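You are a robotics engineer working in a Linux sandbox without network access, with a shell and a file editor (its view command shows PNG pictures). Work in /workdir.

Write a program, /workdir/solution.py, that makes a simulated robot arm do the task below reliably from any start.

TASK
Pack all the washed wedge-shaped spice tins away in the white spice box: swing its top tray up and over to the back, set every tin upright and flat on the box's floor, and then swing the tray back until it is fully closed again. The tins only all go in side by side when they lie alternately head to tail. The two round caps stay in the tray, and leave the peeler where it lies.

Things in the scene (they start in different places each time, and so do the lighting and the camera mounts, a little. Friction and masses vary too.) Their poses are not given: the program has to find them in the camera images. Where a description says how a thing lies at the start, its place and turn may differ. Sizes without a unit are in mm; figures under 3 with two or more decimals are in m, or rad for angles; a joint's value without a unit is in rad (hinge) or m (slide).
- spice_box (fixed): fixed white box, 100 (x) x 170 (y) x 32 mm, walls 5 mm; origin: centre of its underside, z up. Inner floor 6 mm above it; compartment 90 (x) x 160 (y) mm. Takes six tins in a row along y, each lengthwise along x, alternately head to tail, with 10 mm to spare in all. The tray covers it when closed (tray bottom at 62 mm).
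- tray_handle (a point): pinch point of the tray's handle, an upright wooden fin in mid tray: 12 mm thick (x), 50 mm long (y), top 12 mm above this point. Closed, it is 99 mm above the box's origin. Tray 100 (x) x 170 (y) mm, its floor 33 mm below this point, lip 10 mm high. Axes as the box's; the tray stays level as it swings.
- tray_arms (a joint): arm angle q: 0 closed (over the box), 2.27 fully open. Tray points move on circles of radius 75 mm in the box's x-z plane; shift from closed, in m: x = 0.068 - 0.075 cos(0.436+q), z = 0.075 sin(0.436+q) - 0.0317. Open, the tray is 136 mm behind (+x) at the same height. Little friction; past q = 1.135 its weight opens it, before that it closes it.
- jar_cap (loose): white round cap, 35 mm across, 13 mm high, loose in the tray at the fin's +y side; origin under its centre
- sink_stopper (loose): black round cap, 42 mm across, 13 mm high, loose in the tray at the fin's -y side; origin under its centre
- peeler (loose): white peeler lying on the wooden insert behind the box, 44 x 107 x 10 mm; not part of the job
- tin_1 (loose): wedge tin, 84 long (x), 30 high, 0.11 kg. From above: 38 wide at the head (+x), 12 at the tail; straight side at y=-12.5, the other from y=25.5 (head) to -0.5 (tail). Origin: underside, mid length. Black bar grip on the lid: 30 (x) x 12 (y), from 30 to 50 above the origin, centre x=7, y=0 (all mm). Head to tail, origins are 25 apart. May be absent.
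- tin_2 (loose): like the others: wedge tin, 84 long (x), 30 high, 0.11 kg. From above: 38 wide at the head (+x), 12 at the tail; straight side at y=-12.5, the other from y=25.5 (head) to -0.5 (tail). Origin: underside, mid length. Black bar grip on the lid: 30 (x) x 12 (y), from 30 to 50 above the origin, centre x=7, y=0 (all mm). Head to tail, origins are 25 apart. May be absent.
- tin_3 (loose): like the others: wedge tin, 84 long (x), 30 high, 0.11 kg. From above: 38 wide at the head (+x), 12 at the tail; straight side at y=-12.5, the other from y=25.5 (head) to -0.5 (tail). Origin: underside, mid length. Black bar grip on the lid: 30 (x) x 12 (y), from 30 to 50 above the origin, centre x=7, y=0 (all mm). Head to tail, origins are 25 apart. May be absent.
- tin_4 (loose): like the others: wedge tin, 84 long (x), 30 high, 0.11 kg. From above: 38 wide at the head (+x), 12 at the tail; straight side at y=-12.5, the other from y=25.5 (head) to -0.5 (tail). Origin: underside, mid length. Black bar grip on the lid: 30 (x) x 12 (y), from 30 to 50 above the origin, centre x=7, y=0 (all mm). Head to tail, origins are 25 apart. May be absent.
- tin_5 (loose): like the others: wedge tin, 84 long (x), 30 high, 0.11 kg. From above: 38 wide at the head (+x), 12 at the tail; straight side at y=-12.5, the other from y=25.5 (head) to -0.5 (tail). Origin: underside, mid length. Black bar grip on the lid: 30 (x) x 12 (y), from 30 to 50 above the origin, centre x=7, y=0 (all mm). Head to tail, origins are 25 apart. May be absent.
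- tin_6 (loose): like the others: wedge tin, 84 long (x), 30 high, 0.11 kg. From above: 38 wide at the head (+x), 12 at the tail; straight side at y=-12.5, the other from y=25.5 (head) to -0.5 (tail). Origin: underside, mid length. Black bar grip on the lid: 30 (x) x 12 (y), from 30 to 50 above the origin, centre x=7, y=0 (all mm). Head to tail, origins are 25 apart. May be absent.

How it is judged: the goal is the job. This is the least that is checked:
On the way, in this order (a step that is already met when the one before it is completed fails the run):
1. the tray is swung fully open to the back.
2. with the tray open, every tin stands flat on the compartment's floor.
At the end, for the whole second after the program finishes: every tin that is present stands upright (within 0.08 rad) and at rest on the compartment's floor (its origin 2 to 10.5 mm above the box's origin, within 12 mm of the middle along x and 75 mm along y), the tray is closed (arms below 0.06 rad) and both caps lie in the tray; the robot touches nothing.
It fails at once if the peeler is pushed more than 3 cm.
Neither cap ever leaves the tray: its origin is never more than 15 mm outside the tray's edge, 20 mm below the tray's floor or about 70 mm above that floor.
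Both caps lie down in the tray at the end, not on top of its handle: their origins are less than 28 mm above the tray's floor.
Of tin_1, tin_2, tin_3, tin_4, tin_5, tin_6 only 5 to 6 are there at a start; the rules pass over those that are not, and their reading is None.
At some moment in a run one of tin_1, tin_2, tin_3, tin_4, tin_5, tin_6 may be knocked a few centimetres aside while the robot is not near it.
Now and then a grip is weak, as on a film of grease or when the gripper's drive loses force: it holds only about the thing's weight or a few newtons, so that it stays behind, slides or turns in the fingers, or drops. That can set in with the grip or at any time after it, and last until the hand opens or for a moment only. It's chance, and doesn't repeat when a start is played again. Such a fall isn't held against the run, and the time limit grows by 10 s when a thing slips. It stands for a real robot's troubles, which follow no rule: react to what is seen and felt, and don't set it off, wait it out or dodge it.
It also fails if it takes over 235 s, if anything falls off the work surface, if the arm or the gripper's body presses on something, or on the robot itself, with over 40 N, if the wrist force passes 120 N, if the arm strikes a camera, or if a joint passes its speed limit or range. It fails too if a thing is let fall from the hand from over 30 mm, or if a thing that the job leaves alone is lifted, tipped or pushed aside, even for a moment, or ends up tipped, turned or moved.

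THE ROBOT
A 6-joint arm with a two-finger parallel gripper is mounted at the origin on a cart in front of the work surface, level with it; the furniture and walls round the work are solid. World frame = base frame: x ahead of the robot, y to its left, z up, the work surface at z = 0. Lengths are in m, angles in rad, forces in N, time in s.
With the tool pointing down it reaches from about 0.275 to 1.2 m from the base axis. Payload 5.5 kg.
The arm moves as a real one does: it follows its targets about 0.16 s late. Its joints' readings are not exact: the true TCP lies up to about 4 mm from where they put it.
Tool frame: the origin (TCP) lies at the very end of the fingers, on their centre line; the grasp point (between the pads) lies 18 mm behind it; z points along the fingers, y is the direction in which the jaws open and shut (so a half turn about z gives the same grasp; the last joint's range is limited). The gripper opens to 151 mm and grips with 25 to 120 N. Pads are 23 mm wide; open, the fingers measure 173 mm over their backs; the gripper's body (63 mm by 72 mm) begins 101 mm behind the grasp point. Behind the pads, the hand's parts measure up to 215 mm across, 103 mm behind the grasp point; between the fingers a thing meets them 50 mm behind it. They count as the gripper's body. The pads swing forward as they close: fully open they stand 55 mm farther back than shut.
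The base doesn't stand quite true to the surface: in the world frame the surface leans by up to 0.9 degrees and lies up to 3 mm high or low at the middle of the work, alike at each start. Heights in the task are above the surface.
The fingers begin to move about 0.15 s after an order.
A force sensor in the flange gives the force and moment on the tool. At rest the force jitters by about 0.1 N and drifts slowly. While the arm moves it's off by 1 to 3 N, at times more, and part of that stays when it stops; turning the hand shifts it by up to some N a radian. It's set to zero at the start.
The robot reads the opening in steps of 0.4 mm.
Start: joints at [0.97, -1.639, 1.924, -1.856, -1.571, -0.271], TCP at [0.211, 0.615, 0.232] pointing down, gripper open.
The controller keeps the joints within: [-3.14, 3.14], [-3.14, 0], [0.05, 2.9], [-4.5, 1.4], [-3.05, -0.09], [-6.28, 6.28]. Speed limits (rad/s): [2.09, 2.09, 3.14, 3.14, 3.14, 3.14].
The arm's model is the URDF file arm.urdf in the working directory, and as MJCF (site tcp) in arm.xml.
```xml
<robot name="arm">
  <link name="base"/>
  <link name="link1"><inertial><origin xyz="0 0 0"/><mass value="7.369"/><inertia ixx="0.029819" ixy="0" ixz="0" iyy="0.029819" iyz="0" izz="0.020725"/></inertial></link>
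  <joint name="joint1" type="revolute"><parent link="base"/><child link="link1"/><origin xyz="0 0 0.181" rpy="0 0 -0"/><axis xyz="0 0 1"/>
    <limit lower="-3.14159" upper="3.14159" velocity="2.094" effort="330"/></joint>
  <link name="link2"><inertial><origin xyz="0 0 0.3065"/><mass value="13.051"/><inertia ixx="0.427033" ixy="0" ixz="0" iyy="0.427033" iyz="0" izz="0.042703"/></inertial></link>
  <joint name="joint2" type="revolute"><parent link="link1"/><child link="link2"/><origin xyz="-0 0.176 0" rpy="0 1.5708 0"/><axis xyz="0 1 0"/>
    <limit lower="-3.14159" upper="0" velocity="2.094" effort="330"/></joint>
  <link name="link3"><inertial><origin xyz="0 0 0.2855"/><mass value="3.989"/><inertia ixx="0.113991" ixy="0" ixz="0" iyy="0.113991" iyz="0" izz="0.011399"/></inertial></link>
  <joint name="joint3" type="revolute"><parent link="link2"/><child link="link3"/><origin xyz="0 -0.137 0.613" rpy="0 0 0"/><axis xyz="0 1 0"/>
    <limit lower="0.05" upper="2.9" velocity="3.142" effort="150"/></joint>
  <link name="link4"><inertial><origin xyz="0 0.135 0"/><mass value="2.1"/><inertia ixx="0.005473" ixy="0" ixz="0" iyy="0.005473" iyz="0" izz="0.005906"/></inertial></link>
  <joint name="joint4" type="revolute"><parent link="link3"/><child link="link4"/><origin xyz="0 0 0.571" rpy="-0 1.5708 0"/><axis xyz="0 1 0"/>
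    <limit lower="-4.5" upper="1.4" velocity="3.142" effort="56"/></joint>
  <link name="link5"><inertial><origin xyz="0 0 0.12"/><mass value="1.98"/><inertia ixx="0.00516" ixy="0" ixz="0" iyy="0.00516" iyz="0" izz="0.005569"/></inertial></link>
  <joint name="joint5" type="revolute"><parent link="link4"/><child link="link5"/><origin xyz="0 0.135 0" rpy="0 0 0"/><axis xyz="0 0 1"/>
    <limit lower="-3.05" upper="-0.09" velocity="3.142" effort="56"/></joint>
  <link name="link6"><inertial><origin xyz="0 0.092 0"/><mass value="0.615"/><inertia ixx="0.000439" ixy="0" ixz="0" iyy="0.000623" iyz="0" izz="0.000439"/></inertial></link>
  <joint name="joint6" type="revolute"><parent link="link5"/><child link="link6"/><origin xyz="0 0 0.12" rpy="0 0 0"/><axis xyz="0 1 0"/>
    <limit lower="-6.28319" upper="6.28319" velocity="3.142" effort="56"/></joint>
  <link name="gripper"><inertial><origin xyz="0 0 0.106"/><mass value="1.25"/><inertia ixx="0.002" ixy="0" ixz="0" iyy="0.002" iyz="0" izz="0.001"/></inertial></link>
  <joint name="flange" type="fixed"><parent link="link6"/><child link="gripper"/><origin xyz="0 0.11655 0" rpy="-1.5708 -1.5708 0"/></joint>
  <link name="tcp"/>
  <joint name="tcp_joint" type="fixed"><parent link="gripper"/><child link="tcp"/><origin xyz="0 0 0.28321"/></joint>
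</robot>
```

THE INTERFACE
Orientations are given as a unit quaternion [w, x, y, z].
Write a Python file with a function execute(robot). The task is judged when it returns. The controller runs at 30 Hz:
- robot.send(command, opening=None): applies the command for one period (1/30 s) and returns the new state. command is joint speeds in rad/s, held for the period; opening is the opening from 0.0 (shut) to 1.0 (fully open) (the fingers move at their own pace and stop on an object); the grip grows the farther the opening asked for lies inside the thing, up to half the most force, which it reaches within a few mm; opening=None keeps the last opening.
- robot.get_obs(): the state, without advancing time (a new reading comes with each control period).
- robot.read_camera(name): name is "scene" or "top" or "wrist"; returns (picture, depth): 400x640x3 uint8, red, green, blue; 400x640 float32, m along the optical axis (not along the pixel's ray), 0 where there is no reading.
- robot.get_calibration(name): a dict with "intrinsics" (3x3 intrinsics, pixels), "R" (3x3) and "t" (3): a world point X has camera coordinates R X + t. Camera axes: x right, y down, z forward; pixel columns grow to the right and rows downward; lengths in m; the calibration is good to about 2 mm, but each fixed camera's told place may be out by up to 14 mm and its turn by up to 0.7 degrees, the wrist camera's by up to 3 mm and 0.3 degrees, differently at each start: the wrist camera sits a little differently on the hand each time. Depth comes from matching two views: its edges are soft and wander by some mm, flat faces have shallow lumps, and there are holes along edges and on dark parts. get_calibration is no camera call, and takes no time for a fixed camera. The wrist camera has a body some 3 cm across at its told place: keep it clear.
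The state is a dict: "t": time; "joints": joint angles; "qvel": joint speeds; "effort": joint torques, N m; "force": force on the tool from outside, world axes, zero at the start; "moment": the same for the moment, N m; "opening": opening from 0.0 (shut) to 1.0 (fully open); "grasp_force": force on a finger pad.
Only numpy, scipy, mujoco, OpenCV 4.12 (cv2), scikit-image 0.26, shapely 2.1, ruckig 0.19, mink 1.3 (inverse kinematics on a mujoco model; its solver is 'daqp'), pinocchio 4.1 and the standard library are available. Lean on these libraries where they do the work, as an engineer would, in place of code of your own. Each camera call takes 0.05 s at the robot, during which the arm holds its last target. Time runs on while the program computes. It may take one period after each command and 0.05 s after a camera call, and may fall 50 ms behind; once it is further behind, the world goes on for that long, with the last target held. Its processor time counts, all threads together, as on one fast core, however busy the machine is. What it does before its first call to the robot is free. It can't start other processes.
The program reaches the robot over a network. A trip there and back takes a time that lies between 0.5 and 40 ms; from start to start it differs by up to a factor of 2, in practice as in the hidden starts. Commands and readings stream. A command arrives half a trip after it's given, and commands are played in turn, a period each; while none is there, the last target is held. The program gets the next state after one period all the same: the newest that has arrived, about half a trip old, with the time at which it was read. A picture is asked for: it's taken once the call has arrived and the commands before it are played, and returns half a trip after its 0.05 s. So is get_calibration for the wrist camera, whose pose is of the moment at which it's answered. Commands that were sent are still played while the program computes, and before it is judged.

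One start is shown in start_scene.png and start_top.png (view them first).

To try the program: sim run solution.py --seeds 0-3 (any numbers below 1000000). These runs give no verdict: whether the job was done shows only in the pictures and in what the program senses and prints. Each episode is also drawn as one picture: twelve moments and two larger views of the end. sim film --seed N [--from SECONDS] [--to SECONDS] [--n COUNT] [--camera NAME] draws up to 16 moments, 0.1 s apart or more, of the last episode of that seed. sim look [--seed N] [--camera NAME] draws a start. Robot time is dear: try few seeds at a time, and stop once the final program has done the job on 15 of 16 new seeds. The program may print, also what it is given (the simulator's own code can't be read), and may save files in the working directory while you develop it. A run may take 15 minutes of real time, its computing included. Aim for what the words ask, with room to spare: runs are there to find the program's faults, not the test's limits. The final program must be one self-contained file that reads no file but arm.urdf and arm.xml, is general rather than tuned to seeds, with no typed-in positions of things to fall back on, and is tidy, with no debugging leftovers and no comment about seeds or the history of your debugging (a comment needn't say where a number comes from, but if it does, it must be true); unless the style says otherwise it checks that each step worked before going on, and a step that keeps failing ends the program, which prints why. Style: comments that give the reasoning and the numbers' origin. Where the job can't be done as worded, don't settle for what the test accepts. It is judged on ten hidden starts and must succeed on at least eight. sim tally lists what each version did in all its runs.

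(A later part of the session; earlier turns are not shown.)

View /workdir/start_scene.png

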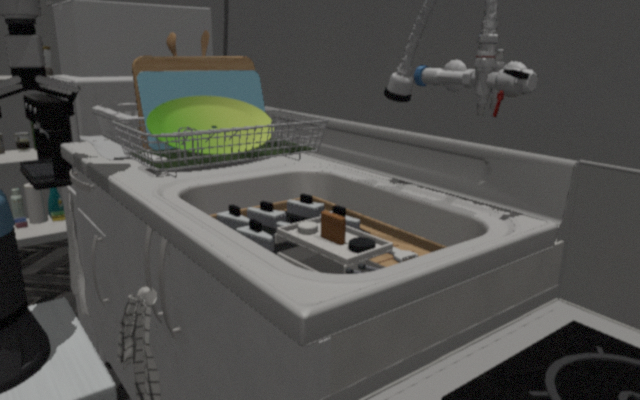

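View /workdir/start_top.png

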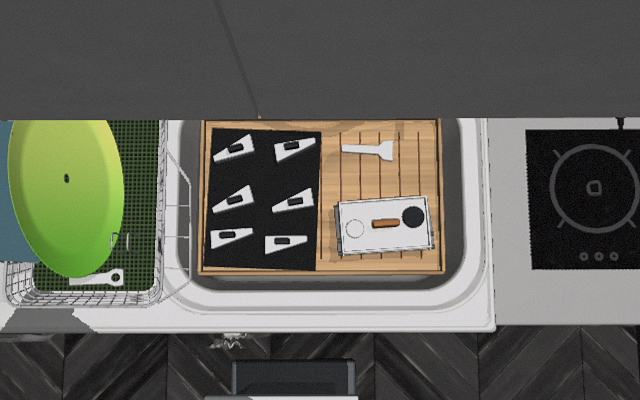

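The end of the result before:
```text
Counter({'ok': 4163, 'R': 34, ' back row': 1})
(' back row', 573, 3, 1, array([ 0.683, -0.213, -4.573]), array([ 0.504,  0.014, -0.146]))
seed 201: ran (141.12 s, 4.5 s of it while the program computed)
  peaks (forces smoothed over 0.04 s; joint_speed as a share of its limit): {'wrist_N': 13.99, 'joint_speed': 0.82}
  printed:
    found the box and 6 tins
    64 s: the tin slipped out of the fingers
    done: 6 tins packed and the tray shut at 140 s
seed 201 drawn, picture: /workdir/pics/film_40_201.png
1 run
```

```bash
cd /workdir && sim run solution.py --seeds 300-307 | grep -v drawn
```

```text
seed 300: ran (131.67 s, 3.67 s of it while the program computed)
  peaks (forces smoothed over 0.04 s; joint_speed as a share of its limit): {'wrist_N': 14.99, 'joint_speed': 0.82}
  printed:
    found the box and 5 tins
    95 s: the tin slipped out of the fingers
    done: 5 tins packed and the tray shut at 130 s
seed 301: ran (139.88 s, 4.54 s of it while the program computed)
  peaks (forces smoothed over 0.04 s; joint_speed as a share of its limit): {'wrist_N': 14.33, 'joint_speed': 0.82}
  printed:
    found the box and 6 tins
    62 s: a tin has moved
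    81 s: a tin has moved
    done: 6 tins packed and the tray shut at 138 s
seed 302: ran (124.87 s, 3.84 s of it while the program computed)
  peaks (forces smoothed over 0.04 s; joint_speed as a share of its limit): {'wrist_N': 13.2, 'joint_speed': 0.82}
  printed:
    found the box and 5 tins
    done: 5 tins packed and the tray shut at 124 s
seed 303: ran (138.06 s, 4.2 s of it while the program computed)
  peaks (forces smoothed over 0.04 s; joint_speed as a share of its limit): {'wrist_N': 13.03, 'joint_speed': 0.82}
  printed:
    found the box and 6 tins
    79 s: the tin slipped out of the fingers
    done: 6 tins packed and the tray shut at 137 s
seed 304: ran (123.78 s, 3.32 s of it while the program computed)
  peaks (forces smoothed over 0.04 s; joint_speed as a share of its limit): {'wrist_N': 12.7, 'joint_speed': 0.82}
  printed:
    found the box and 5 tins
    done: 5 tins packed and the tray shut at 122 s
seed 305: ran (123.68 s, 4.38 s of it while the program computed)
  peaks (forces smoothed over 0.04 s; joint_speed as a share of its limit): {'wrist_N': 13.51, 'joint_speed': 0.82}
  printed:
    found the box and 5 tins
    done: 5 tins packed and the tray shut at 122 s
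seed 306: ran (131.06 s, 3.68 s of it while the program computed)
  peaks (forces smoothed over 0.04 s; joint_speed as a share of its limit): {'wrist_N': 22.87, 'joint_speed': 0.82}
  printed:
    found the box and 6 tins
    done: 6 tins packed and the tray shut at 130 s
seed 307: ran (130.27 s, 3.33 s of it while the program computed)
  peaks (forces smoothed over 0.04 s; joint_speed as a share of its limit): {'wrist_N': 14.55, 'joint_speed': 0.82}
  printed:
    found the box and 6 tins
    done: 6 tins packed and the tray shut at 129 s
8 run
```

```bash
cd /workdir && sim run solution.py --seeds 308-315 | grep -v drawn; sim tally | tail -4; ls pics | grep -E "_3[01][0-9]"; python3 -c "
import cv2,glob;print(cv2.imread(glob.glob('pics/film_*_300.png')[0]).shape)"
```

```text
seed 308: ran (140.63 s, 3.67 s of it while the program computed)
  peaks (forces smoothed over 0.04 s; joint_speed as a share of its limit): {'wrist_N': 14.26, 'joint_speed': 0.82}
  printed:
    found the box and 6 tins
    64 s: the tin slipped out of the fingers
    done: 6 tins packed and the tray shut at 139 s
seed 309: ran (129.97 s, 4.14 s of it while the program computed)
  peaks (forces smoothed over 0.04 s; joint_speed as a share of its limit): {'wrist_N': 13.49, 'joint_speed': 0.82}
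  printed:
    found the box and 5 tins
    48 s: the tin slipped out of the fingers
    done: 5 tins packed and the tray shut at 129 s
seed 310: ran (124.27 s, 3.59 s of it while the program computed)
  peaks (forces smoothed over 0.04 s; joint_speed as a share of its limit): {'wrist_N': 12.74, 'joint_speed': 0.82}
  printed:
    found the box and 5 tins
    done: 5 tins packed and the tray shut at 123 s
seed 311: ran (150.43 s, 3.81 s of it while the program computed)
  peaks (forces smoothed over 0.04 s; joint_speed as a share of its limit): {'wrist_N': 14.38, 'joint_speed': 0.82}
  printed:
    found the box and 6 tins
    49 s: the tin slipped out of the fingers
    done: 6 tins packed and the tray shut at 149 s
seed 312: ran (130.67 s, 3.56 s of it while the program computed)
  peaks (forces smoothed over 0.04 s; joint_speed as a share of its limit): {'wrist_N': 13.81, 'joint_speed': 0.82}
  printed:
    found the box and 6 tins
    done: 6 tins packed and the tray shut at 129 s
seed 313: ran (139.61 s, 4.32 s of it while the program computed)
  peaks (forces smoothed over 0.04 s; joint_speed as a share of its limit): {'wrist_N': 17.25, 'joint_speed': 0.82}
  printed:
    found the box and 5 tins
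    32 s: the tin slipped out of the fingers
    done: 5 tins packed and the tray shut at 138 s
seed 314: ran (140.64 s, 4.88 s of it while the program computed)
  peaks (forces smoothed over 0.04 s; joint_speed as a share of its limit): {'wrist_N': 13.63, 'joint_speed': 0.82}
  printed:
    found the box and 5 tins
    61 s: a tin has moved
    99 s: the tin slipped out of the fingers
    done: 5 tins packed and the tray shut at 139 s
seed 315: ran (129.22 s, 3.61 s of it while the program computed)
  peaks (forces smoothed over 0.04 s; joint_speed as a share of its limit): {'wrist_N': 14.15, 'joint_speed': 0.82}
  printed:
    found the box and 5 tins
    63 s: no firm grip on the bar (11 mm, 8 N)
    done: 5 tins packed and the tray shut at 128 s
8 run
version 15, dev.py: 1 runs, on seeds 104; peak wrist force 14 N, highest fall 0 mm, largest shift of a thing to be left alone 0 mm
version 16, solution.py: 8 runs, on seeds 200-207; peak wrist force 14 N, highest fall 30 mm, largest shift of a thing to be left alone 0 mm
version 17, dev.py: 1 runs, on seeds 201; peak wrist force 14 N, highest fall 0 mm, largest shift of a thing to be left alone 0 mm
version 18, solution.py as it stands: 17 runs, on seeds 201,300-315; peak wrist force 23 N, highest fall 22 mm, largest shift of a thing to be left alone 0 mm
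film_48_300.png
film_48_301.png
film_48_302.png
film_48_303.png
film_48_304.png
film_48_305.png
film_48_306.png
film_48_307.png
film_56_308.png
film_56_309.png
film_56_310.png
film_56_311.png
film_56_312.png
film_56_313.png
film_56_314.png
film_56_315.png
(1125, 1200, 3)
```

```bash
cd /workdir && sim --help 2>&1 | head -40; python3 - <<'E'
import cv2,glob,numpy as np
ims=[]
for s in range(300,316):
    im=cv2.imread(glob.glob('pics/film_*_%d.png'%s)[0])[750:]
    cv2.putText(im,str(s),(10,60),0,1.2,(0,255,255),2);ims.append(im)
cv2.imwrite('pics/e1.png',np.vstack([np.hstack(ims[i:i+2]) for i in range(0,8,2)]))
cv2.imwrite('pics/e2.png',np.vstack([np.hstack(ims[i:i+2]) for i in range(8,16,2)]))
E
```

View /workdir/pics/e1.png

View /workdir/pics/e2.png

```text
usage: sim [-h] {run,look,film,tally} ...

positional arguments:
  {run,look,film,tally}

options:
  -h, --help            show this help message and exit
```

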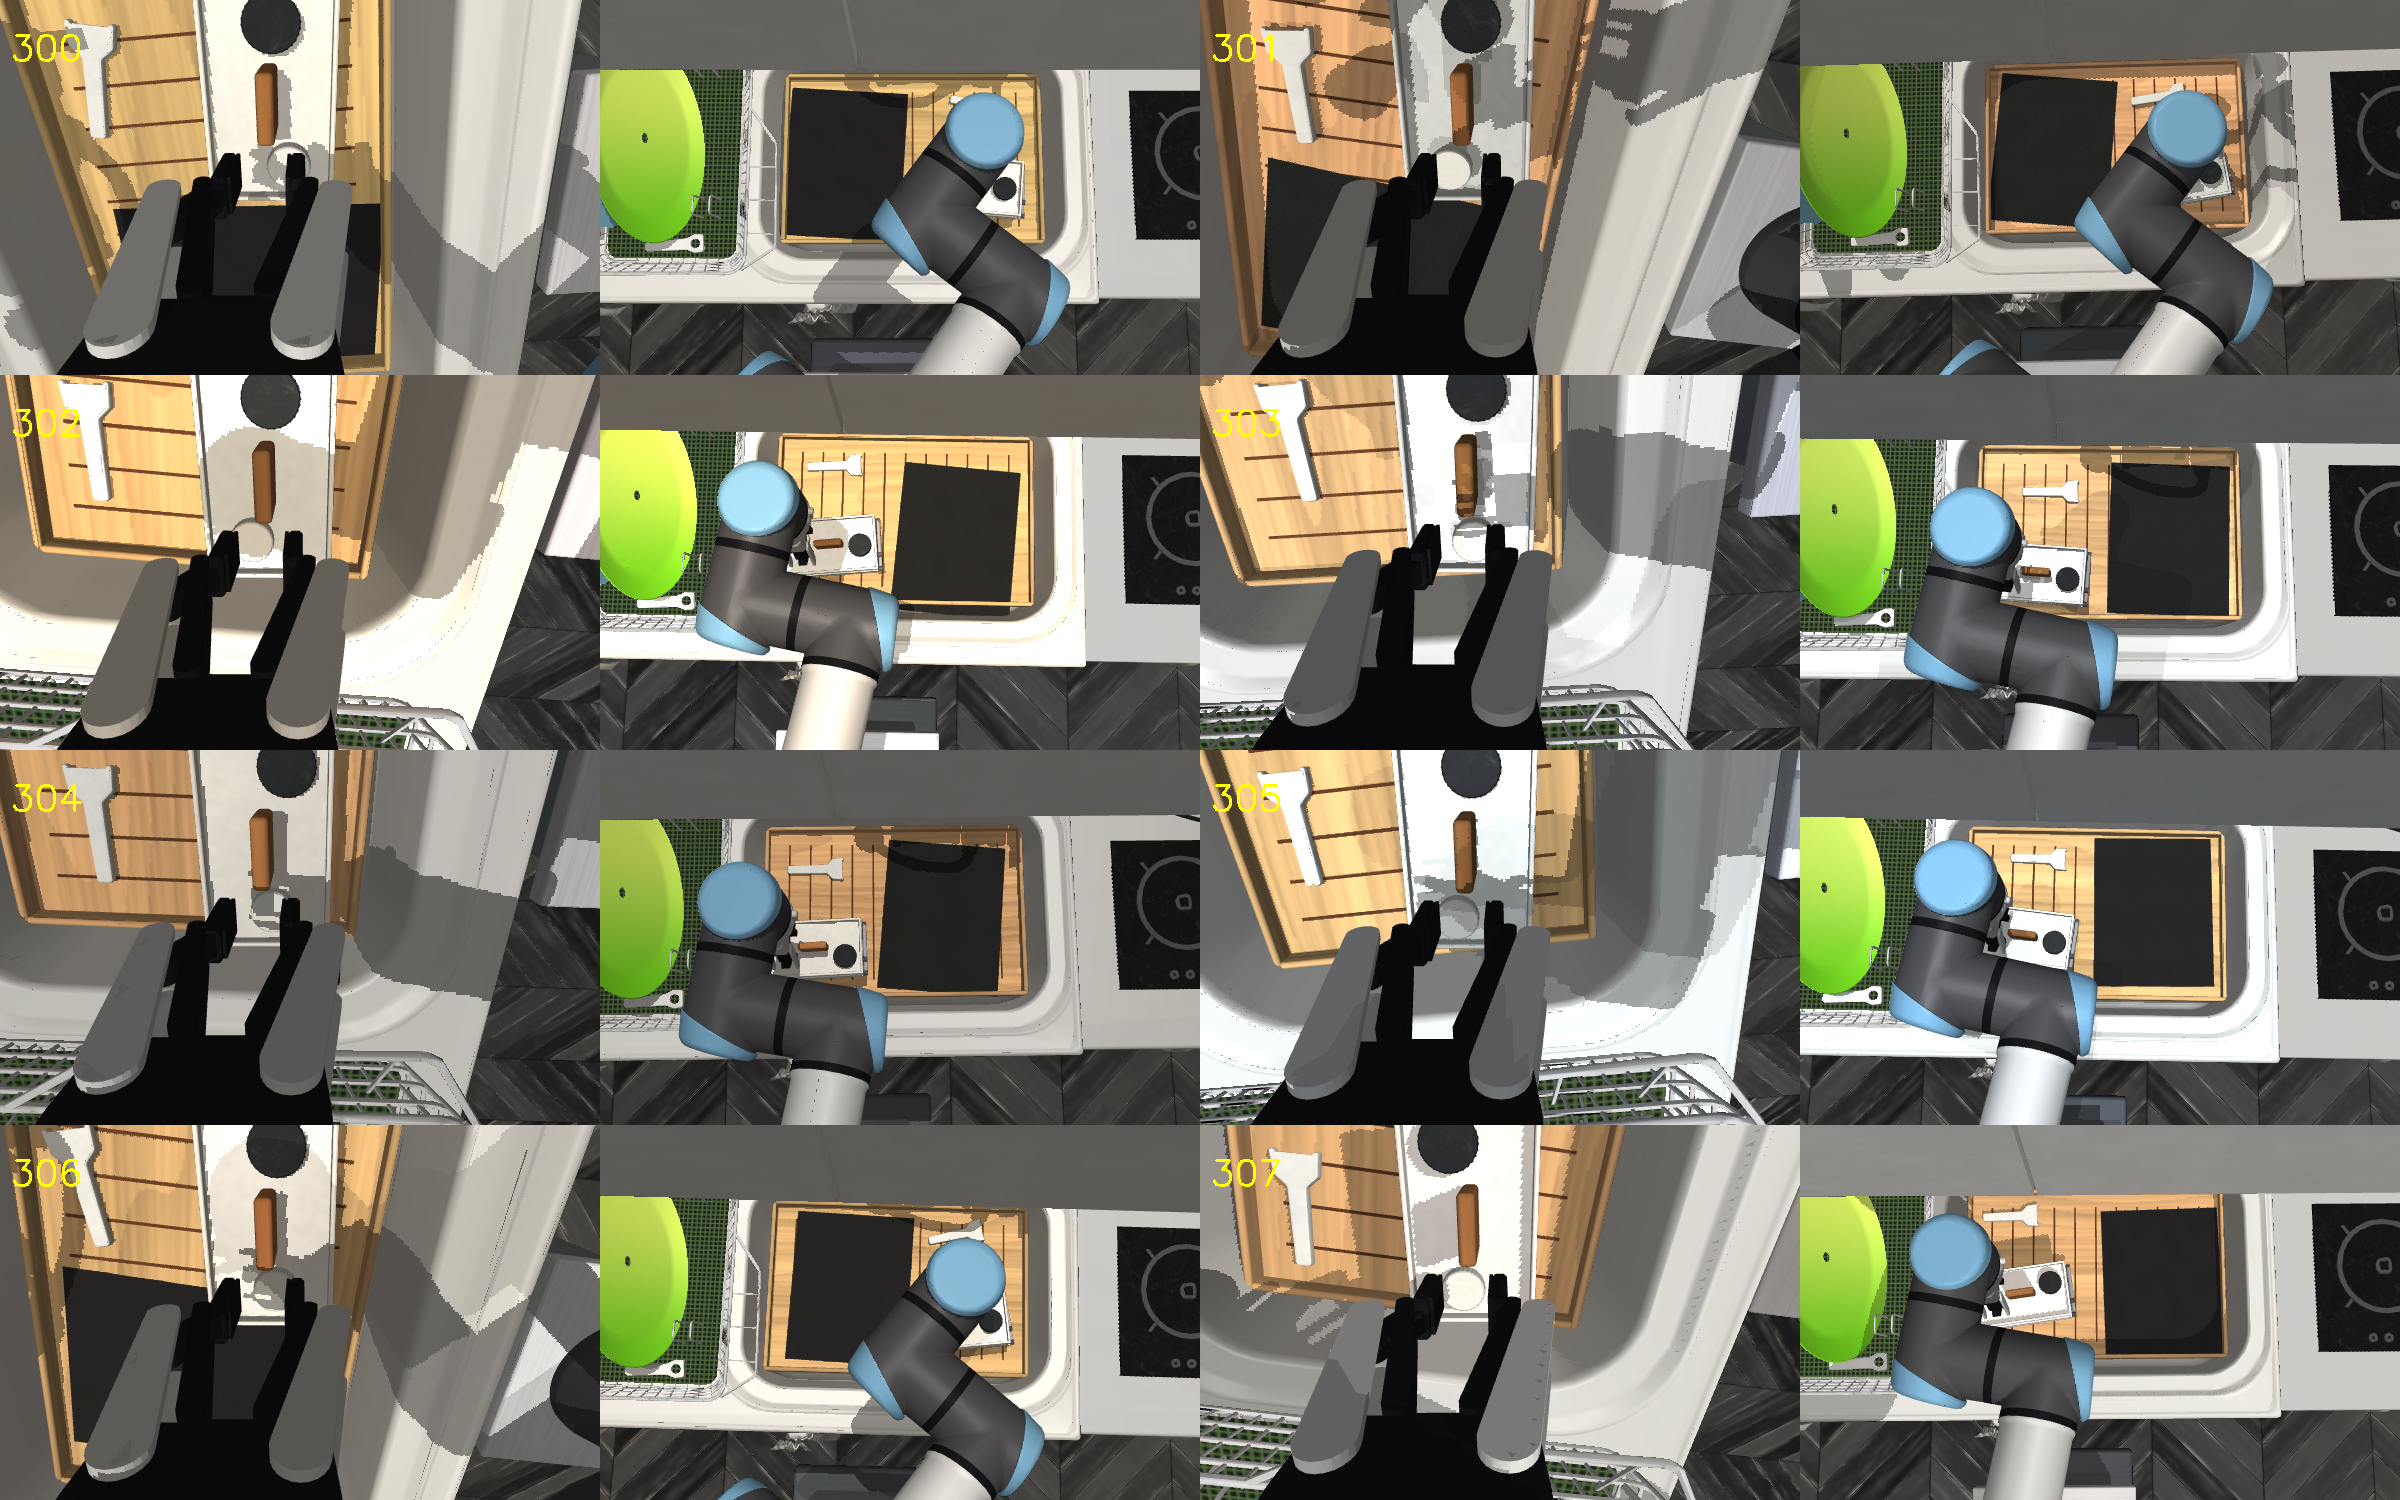

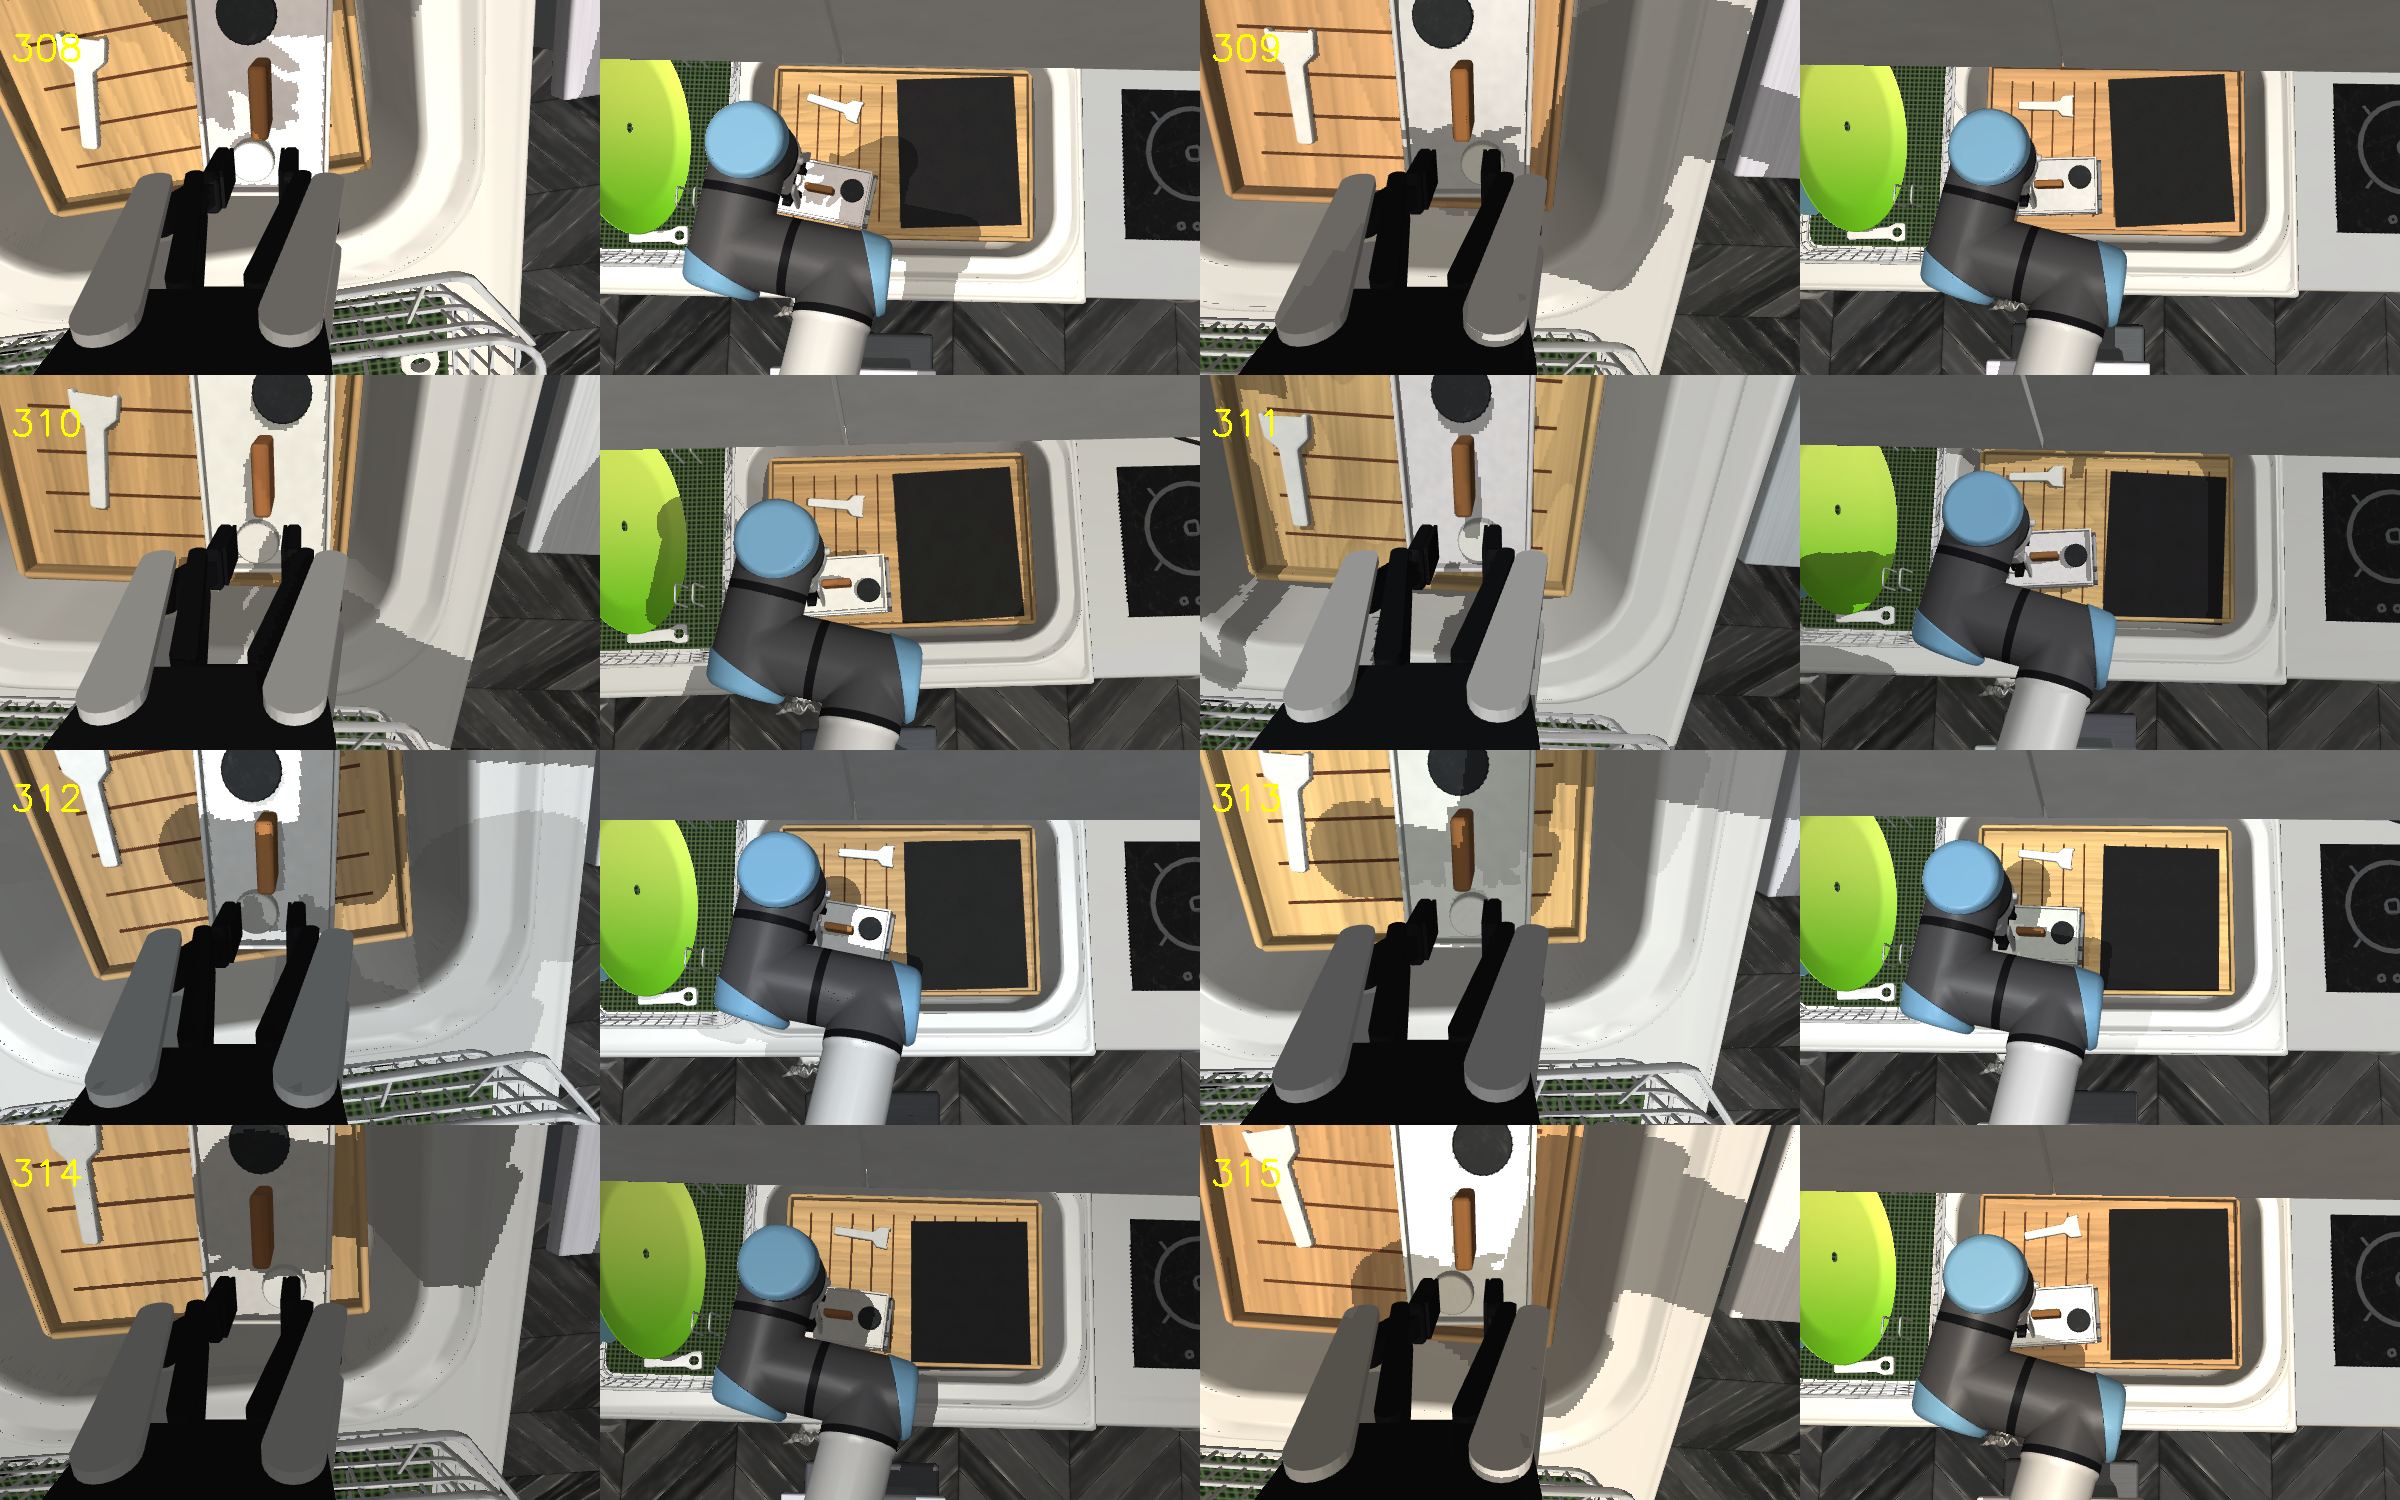

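```bash
cd /workdir && python3 - <<'E'
import subprocess,cv2,numpy as np
for name,L in (('f1',[(311,49),(313,32),(314,99),(303,79),(300,95),(308,64),(309,48),(201,64)]),('f2',[(202,113),(203,32),(203,89),(206,72),(206,81),(207,82)])):
    rows=[]
    for s,t in L:
        o=subprocess.run(f'sim film --seed {s} --from {t-1.5} --to {t+1.3} --n 8 --camera scene',shell=True,capture_output=True,text=True).stdout
        im=cv2.imread(o.split()[-1]);H,W=im.shape[:2];print(s,im.shape)
        w=W//4;h=H//2
        r=np.hstack([cv2.resize(im[i*h:(i+1)*h,j*w:(j+1)*w][int(h*.3):int(h*.75),int(w*.25):int(w*.8)],(300,184),interpolation=cv2.INTER_CUBIC) for i in range(2) for j in range(4)])
        cv2.putText(r,f'{s}@{t}',(5,20),0,.6,(0,255,255),2);rows.append(r)
    cv2.imwrite(f'pics/{name}.png',np.vstack(rows))
E
```

View /workdir/pics/f1.png

View /workdir/pics/f2.png

```text
311 (900, 1200, 3)
313 (900, 1200, 3)
314 (900, 1200, 3)
303 (900, 1200, 3)
300 (900, 1200, 3)
308 (900, 1200, 3)
309 (900, 1200, 3)
201 (900, 1200, 3)
202 (900, 1200, 3)
203 (900, 1200, 3)
203 (900, 1200, 3)
206 (900, 1200, 3)
206 (900, 1200, 3)
207 (900, 1200, 3)
```

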